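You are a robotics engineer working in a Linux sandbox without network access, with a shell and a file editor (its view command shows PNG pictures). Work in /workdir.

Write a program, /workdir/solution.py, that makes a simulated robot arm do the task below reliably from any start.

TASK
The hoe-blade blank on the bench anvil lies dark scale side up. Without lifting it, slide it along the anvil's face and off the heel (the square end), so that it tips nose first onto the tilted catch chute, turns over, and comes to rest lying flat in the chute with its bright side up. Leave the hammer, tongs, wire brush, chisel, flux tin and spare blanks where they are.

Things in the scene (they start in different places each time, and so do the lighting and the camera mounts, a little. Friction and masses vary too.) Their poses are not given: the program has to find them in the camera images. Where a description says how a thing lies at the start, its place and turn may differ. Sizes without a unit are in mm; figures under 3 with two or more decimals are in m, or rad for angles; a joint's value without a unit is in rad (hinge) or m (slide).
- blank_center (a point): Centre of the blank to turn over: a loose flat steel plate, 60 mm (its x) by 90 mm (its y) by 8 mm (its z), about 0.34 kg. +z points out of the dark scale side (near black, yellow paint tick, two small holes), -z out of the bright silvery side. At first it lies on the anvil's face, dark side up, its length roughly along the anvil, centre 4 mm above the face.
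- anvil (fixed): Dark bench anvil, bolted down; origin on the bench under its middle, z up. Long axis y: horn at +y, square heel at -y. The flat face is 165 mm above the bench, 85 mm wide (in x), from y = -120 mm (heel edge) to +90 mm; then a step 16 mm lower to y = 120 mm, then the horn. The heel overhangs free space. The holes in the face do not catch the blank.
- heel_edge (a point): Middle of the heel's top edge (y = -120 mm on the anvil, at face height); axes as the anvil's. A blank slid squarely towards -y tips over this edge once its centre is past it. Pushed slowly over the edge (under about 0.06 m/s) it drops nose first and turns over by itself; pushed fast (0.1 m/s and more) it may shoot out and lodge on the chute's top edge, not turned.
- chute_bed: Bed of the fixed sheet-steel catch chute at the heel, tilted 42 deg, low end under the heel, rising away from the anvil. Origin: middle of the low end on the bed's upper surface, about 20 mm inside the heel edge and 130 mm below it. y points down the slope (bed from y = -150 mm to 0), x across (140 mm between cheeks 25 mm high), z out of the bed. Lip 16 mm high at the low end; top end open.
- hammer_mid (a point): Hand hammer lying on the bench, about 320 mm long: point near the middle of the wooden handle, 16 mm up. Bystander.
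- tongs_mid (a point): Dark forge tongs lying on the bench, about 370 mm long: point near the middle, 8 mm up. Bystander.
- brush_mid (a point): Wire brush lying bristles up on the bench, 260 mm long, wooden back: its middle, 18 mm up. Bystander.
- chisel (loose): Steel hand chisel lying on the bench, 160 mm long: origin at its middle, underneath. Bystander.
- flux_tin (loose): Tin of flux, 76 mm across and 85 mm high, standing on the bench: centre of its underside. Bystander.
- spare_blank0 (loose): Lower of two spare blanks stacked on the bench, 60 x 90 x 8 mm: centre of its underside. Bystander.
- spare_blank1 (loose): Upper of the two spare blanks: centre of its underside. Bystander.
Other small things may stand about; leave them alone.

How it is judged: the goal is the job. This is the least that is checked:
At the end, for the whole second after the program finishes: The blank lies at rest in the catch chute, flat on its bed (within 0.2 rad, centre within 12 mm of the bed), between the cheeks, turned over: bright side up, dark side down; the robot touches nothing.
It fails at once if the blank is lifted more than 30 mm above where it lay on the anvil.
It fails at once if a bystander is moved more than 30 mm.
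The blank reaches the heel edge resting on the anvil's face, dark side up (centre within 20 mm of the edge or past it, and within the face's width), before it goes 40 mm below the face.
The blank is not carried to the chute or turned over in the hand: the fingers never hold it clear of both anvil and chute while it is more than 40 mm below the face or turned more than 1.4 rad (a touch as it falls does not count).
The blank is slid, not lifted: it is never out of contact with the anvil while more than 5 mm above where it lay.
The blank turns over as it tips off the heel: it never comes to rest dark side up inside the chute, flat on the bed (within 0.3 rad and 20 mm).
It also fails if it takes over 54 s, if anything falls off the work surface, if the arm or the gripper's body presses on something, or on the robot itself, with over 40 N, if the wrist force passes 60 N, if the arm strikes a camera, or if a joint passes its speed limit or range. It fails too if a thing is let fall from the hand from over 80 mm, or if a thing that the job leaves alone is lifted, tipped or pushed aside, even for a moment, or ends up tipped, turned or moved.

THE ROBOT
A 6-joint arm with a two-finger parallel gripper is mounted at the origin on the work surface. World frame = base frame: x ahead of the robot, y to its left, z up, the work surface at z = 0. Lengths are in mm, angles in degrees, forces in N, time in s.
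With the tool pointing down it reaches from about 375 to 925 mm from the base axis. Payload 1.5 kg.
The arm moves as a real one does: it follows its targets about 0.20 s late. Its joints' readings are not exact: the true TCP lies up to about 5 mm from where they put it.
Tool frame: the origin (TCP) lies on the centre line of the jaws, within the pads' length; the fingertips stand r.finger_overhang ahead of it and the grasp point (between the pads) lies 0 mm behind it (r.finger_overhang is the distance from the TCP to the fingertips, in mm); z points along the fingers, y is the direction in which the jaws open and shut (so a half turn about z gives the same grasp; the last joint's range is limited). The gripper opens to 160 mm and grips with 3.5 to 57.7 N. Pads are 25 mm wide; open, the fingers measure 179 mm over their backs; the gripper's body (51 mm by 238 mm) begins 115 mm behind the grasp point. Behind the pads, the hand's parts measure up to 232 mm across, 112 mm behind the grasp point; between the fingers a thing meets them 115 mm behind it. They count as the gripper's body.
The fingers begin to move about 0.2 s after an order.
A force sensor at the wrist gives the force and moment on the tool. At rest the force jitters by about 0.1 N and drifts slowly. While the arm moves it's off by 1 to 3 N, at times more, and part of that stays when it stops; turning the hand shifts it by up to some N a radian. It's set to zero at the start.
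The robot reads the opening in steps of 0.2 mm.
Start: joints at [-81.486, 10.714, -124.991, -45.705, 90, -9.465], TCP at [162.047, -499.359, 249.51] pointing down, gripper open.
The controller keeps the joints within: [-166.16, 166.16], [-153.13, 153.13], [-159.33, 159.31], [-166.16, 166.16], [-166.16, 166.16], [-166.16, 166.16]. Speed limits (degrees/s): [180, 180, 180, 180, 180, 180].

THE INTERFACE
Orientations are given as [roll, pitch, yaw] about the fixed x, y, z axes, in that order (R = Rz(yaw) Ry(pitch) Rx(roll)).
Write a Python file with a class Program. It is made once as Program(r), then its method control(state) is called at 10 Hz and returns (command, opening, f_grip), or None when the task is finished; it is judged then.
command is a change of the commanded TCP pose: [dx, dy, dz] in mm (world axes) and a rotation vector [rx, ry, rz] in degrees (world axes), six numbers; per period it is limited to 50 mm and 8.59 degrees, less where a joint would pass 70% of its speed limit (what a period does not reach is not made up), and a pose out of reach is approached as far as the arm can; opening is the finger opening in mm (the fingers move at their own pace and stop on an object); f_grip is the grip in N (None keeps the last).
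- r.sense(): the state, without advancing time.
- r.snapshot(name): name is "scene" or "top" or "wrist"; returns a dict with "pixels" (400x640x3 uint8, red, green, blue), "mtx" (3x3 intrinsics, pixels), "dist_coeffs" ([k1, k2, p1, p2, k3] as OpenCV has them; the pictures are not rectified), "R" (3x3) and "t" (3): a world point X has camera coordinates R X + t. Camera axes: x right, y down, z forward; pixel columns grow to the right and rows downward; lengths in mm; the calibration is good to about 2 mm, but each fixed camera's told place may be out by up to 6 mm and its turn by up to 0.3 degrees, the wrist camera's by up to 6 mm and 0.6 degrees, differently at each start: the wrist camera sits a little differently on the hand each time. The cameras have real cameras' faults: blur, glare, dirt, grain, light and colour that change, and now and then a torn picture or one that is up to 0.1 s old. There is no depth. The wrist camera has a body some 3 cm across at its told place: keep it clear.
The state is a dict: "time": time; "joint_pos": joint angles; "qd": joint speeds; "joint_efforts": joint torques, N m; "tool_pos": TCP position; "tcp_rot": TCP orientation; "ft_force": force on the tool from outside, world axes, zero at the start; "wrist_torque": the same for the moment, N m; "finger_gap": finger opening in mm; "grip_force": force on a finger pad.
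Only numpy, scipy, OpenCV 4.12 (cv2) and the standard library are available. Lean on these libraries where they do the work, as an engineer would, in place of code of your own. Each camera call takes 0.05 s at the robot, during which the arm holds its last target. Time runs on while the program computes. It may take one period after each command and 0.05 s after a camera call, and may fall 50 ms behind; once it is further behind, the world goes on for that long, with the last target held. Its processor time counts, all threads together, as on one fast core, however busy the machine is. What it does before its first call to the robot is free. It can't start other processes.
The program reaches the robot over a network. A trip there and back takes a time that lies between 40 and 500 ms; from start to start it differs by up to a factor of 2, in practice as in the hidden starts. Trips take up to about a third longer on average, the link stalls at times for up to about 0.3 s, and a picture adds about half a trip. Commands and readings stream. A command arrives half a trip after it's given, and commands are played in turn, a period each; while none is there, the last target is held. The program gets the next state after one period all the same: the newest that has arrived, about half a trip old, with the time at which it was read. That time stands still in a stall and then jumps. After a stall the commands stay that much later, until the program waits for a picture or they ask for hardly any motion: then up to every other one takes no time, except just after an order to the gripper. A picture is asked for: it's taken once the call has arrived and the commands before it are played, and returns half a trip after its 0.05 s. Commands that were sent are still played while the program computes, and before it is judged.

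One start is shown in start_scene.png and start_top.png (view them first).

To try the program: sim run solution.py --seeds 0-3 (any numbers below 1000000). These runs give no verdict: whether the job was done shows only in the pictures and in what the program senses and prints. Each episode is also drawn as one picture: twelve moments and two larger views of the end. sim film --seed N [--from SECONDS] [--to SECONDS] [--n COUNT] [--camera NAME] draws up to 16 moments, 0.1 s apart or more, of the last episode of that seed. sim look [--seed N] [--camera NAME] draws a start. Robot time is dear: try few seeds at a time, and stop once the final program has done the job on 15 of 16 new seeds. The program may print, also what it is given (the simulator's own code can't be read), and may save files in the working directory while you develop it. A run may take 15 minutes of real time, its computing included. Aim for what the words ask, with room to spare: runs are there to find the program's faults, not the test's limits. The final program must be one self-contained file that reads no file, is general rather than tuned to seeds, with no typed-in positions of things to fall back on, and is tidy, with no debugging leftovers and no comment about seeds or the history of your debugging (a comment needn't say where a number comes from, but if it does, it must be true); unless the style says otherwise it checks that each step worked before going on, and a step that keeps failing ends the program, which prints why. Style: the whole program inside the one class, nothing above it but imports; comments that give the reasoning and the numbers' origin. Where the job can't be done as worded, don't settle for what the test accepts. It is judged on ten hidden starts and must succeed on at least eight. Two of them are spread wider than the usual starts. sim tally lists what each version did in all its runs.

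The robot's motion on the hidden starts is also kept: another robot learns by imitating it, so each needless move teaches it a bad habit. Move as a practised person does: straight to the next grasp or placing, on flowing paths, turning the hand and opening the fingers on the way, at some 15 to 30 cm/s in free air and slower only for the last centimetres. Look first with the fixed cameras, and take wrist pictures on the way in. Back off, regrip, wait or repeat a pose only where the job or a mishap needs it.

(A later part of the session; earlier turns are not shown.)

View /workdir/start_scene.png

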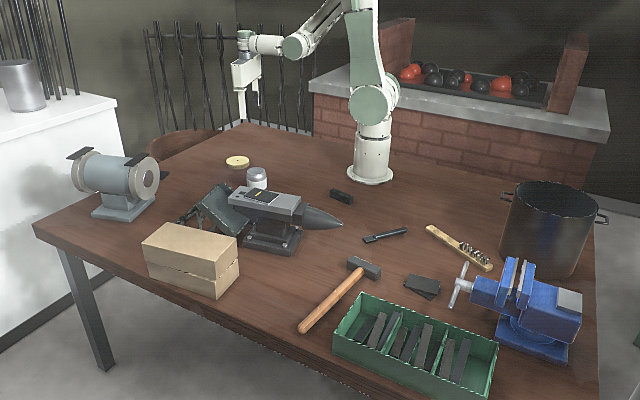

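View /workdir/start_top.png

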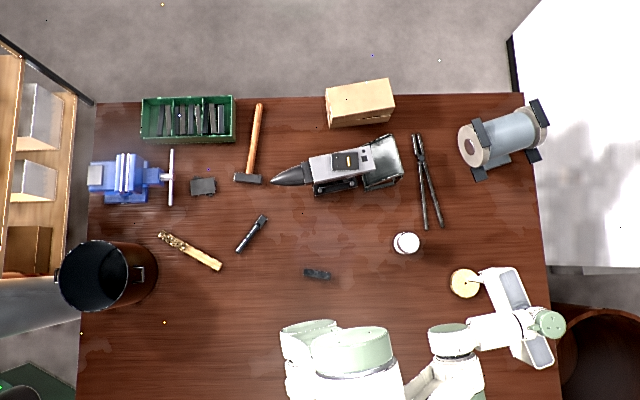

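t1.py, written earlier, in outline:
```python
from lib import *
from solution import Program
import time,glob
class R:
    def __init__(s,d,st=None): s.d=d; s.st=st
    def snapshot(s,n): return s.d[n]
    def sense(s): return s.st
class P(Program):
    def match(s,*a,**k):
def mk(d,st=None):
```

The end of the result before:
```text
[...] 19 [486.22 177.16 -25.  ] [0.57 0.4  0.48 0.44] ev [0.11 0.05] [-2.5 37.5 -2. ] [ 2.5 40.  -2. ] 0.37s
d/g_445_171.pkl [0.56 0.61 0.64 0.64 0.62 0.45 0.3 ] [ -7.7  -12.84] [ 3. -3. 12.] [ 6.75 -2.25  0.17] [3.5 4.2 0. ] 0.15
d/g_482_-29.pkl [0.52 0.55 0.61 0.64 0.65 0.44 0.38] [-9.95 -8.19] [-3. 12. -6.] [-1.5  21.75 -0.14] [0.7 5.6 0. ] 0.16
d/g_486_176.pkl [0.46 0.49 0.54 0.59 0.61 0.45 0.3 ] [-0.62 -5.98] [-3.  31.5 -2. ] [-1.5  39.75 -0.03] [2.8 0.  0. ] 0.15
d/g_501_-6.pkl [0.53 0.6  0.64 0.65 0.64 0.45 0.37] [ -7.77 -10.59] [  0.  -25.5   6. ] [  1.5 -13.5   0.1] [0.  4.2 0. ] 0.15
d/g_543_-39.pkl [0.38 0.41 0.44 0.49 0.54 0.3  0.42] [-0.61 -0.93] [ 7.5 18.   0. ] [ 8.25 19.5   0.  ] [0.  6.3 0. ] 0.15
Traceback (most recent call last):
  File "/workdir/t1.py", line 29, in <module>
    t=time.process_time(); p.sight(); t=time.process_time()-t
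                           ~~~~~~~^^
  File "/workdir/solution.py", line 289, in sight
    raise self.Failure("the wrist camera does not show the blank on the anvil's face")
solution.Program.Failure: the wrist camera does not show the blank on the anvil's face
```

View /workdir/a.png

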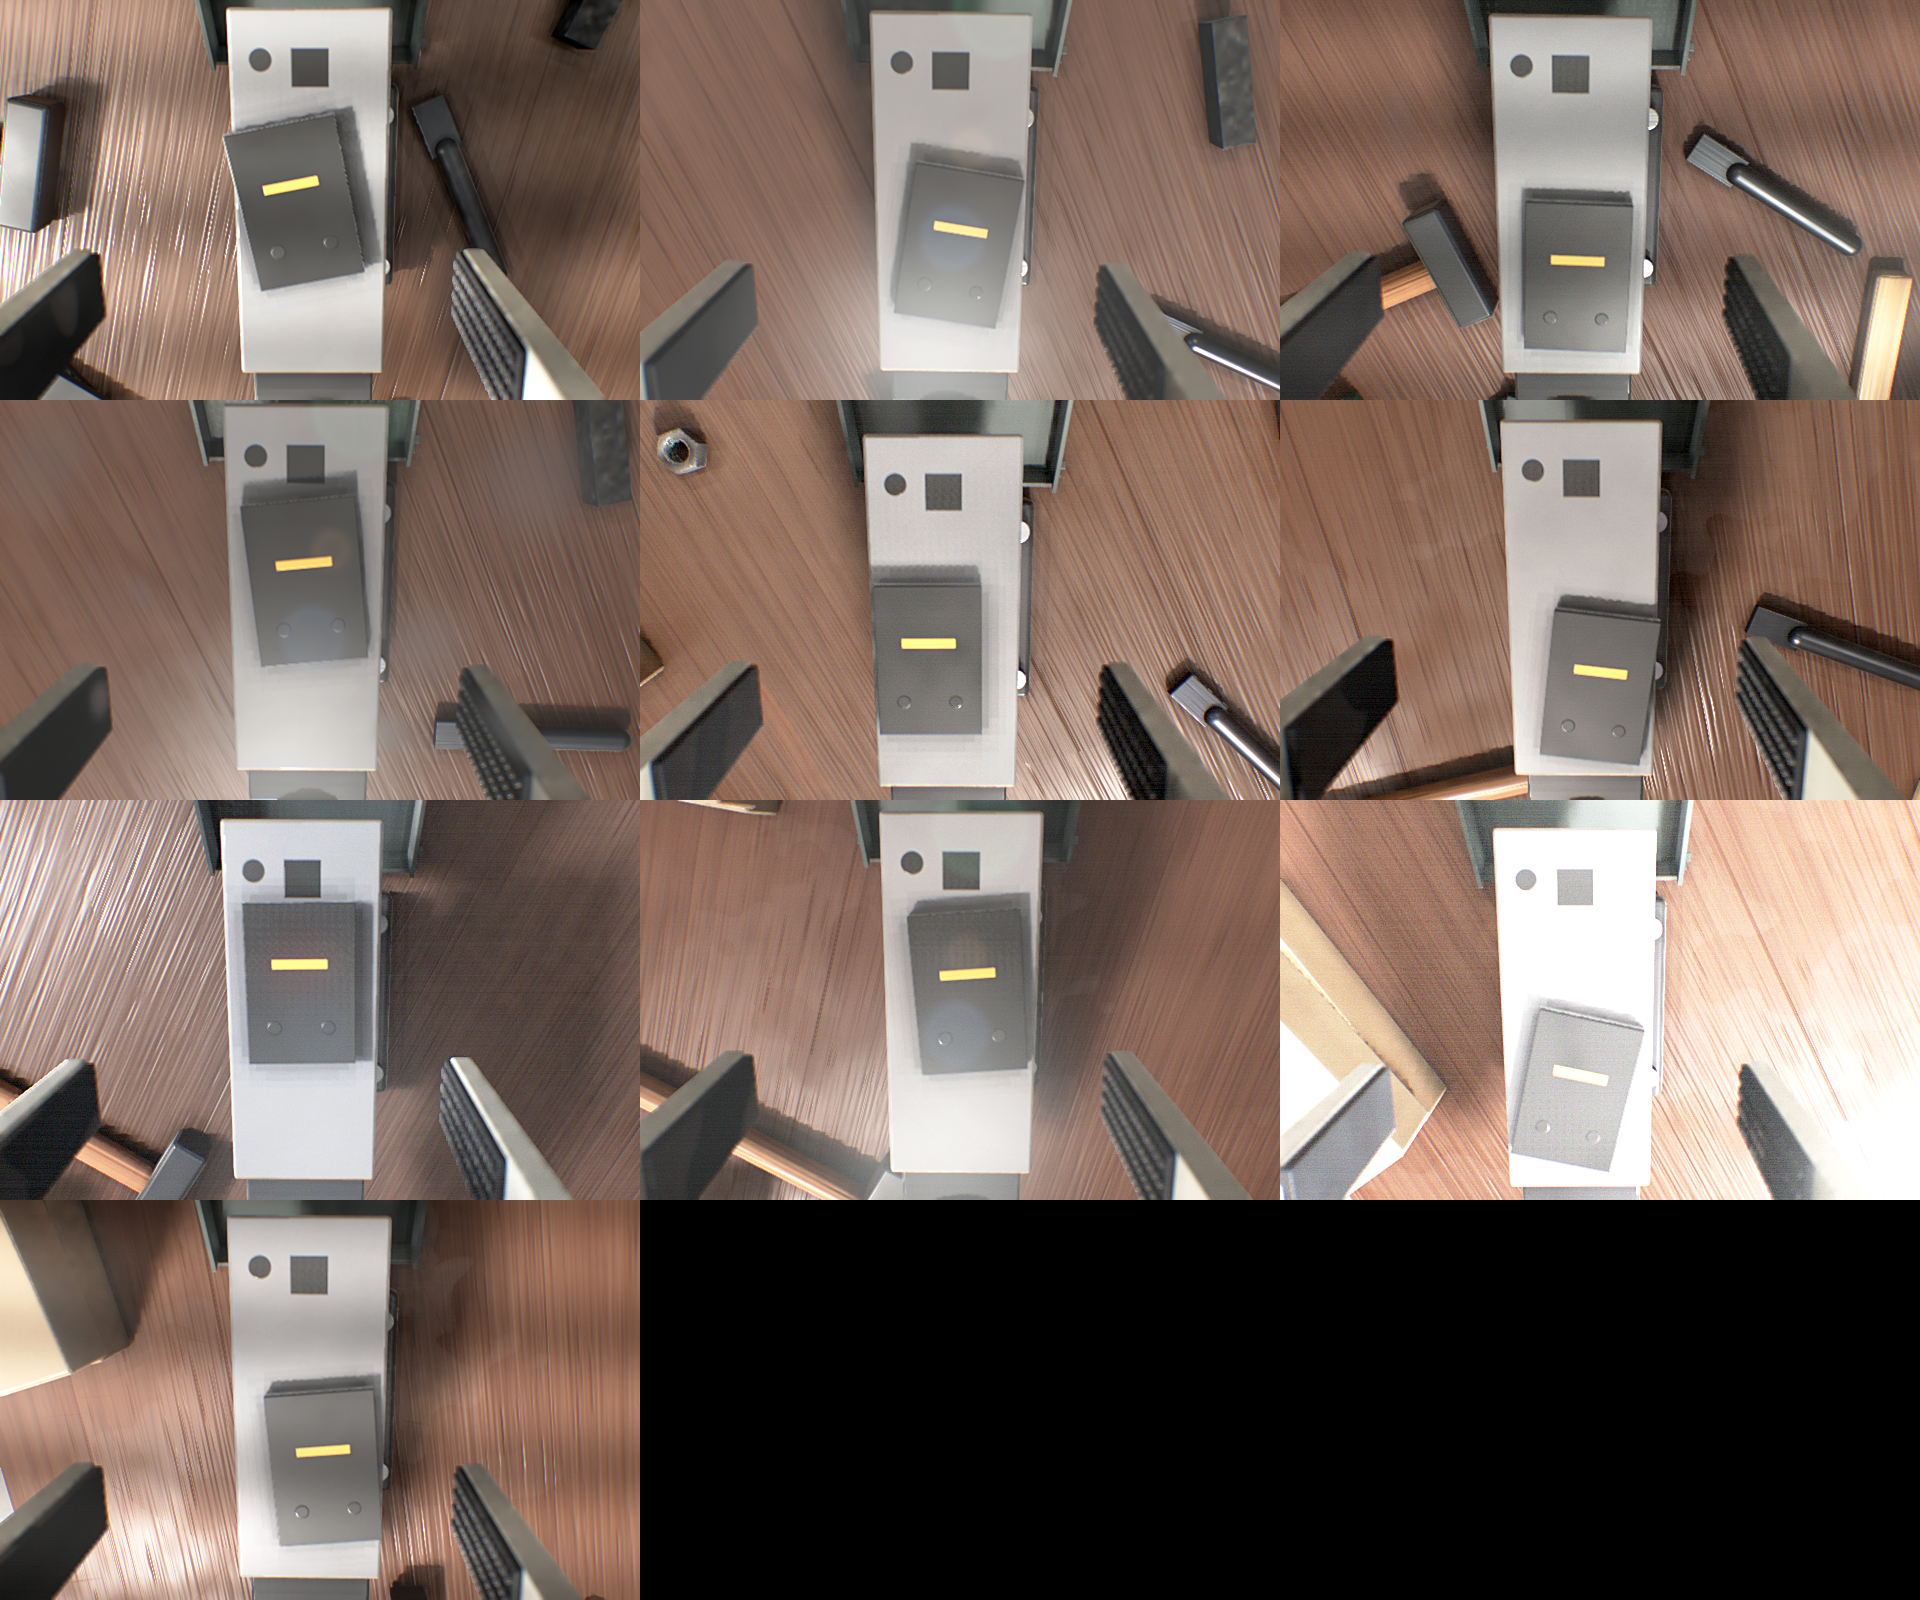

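```bash
cd /workdir; cat > t2.py <<'E'
from t1 import *
from scipy.spatial.transform import Rotation as Ro
ims=[];pads=[]
for f in sorted(glob.glob('d/g_*')):
    d=pickle.load(open(f,'rb')); c,st=d['pics']['v1']; p=mk({'wrist':c},st); f0=np.r_[d['C'],d['a']]
    fits=[(*p.match(p.move_camera(c,(0,0,z)),p.level(f0,165),[p.box((85,210))],1,(25,25),np.arange(-2,2.1,.5),.75),z) for z in range(-8,22)]
    s,o,z=max(fits,key=lambda f:f[0]); face=p.compose(f0,o); c2=p.move_camera(c,(0,0,z))
    im=p.rectify(c2,p.level(face,173),(50,110),.5); y=im[...,0]+im[...,1]-2*im[...,2]; y=cv2.GaussianBlur(y,(0,0),1); y[:,:30]=0;y[:,-30:]=0
    pts=np.argwhere(y>.55*y.max())[:,::-1]*.5-[50,110]; (cx,cy),wh,a=cv2.minAreaRect(pts.astype(np.float32)); a=(a+45)%90-45
    print(f,'%.2f'%s,o,z,'tick',np.array([cx,cy,*wh,a]))
    im=p.rectify(c2,p.level(p.compose(face,(cx,cy,np.radians(a))),173),(48,72),.25)[...,::-1].astype(np.uint8).copy()
    for k in range(-70,71,10):
        cv2.line(im,(186,288+4*k),(198,288+4*k),(0,0,255)); cv2.line(im,(192+4*k,340),(192+4*k,352),(0,0,255))
    ims.append(im)
    T=Ro.from_euler('xyz',st['tcp_rot'],degrees=True).as_matrix()
    pp=[]
    for sd in(-1,1):
        im=p.rectify(p.move_camera(c,(0,0,z-2.25)),(st['tool_pos']+T@[0,sd*st['finger_gap']/2,-10],T[:,[0,2,1]]),(24,36),.25)[...,::-1].astype(np.uint8).copy()
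        cv2.rectangle(im,(96-50,144+84),(96+50,144+84-160),(0,0,255)); pp.append(im)
    pads.append(np.hstack(pp)[:,:385])
cv2.imwrite('a.png',np.vstack([np.hstack(ims[:5]),np.hstack(ims[5:]),np.hstack(pads[:5]),np.hstack(pads[5:])]))
E
python3 t2.py
```

View /workdir/a.png

```text
d/g_445_171.pkl 0.71 [-6.  -7.5  0. ] 3 tick [  9.79 -13.19  30.69   5.79  11.31]
d/g_482_-29.pkl 0.75 [-6.75 -5.25 -0.02] 7 tick [-5.75 11.    5.17 30.21 -8.43]
d/g_486_176.pkl 0.67 [ 4.5  -3.75 -0.01] 8 tick [-3.73 28.43  5.67 30.59 -1.64]
d/g_501_-6.pkl 0.72 [-4.5  -9.   -0.01] 3 tick [  1.26 -24.37  30.59   5.18   6.01]
d/g_543_-39.pkl 0.61 [-3.  6.  0.] 9 tick [ 9.    8.75  5.5  31.    0.  ]
d/g_583_62.pkl 0.67 [-1.5 -1.5  0. ] 10 tick [ 14.15  63.59  97.87  27.84 -40.08]
d/g_619_16.pkl 0.76 [-2.25 -1.5   0.  ] 5 tick [  1.   -30.25   5.5   30.     0.  ]
d/g_648_-2.pkl 0.76 [-12.75  -5.25  -0.01] 5 tick [ -3.52 -21.23  30.3    5.52   4.4 ]
d/g_650_-112.pkl 0.65 [0.75 2.25 0.  ] 3 tick [ 33.43   1.46 216.47  18.42  -5.17]
d/g_667_-37.pkl 0.69 [-6.   -3.   -0.01] 4 tick [-8.01 20.4  30.36  5.52  4.97]
```

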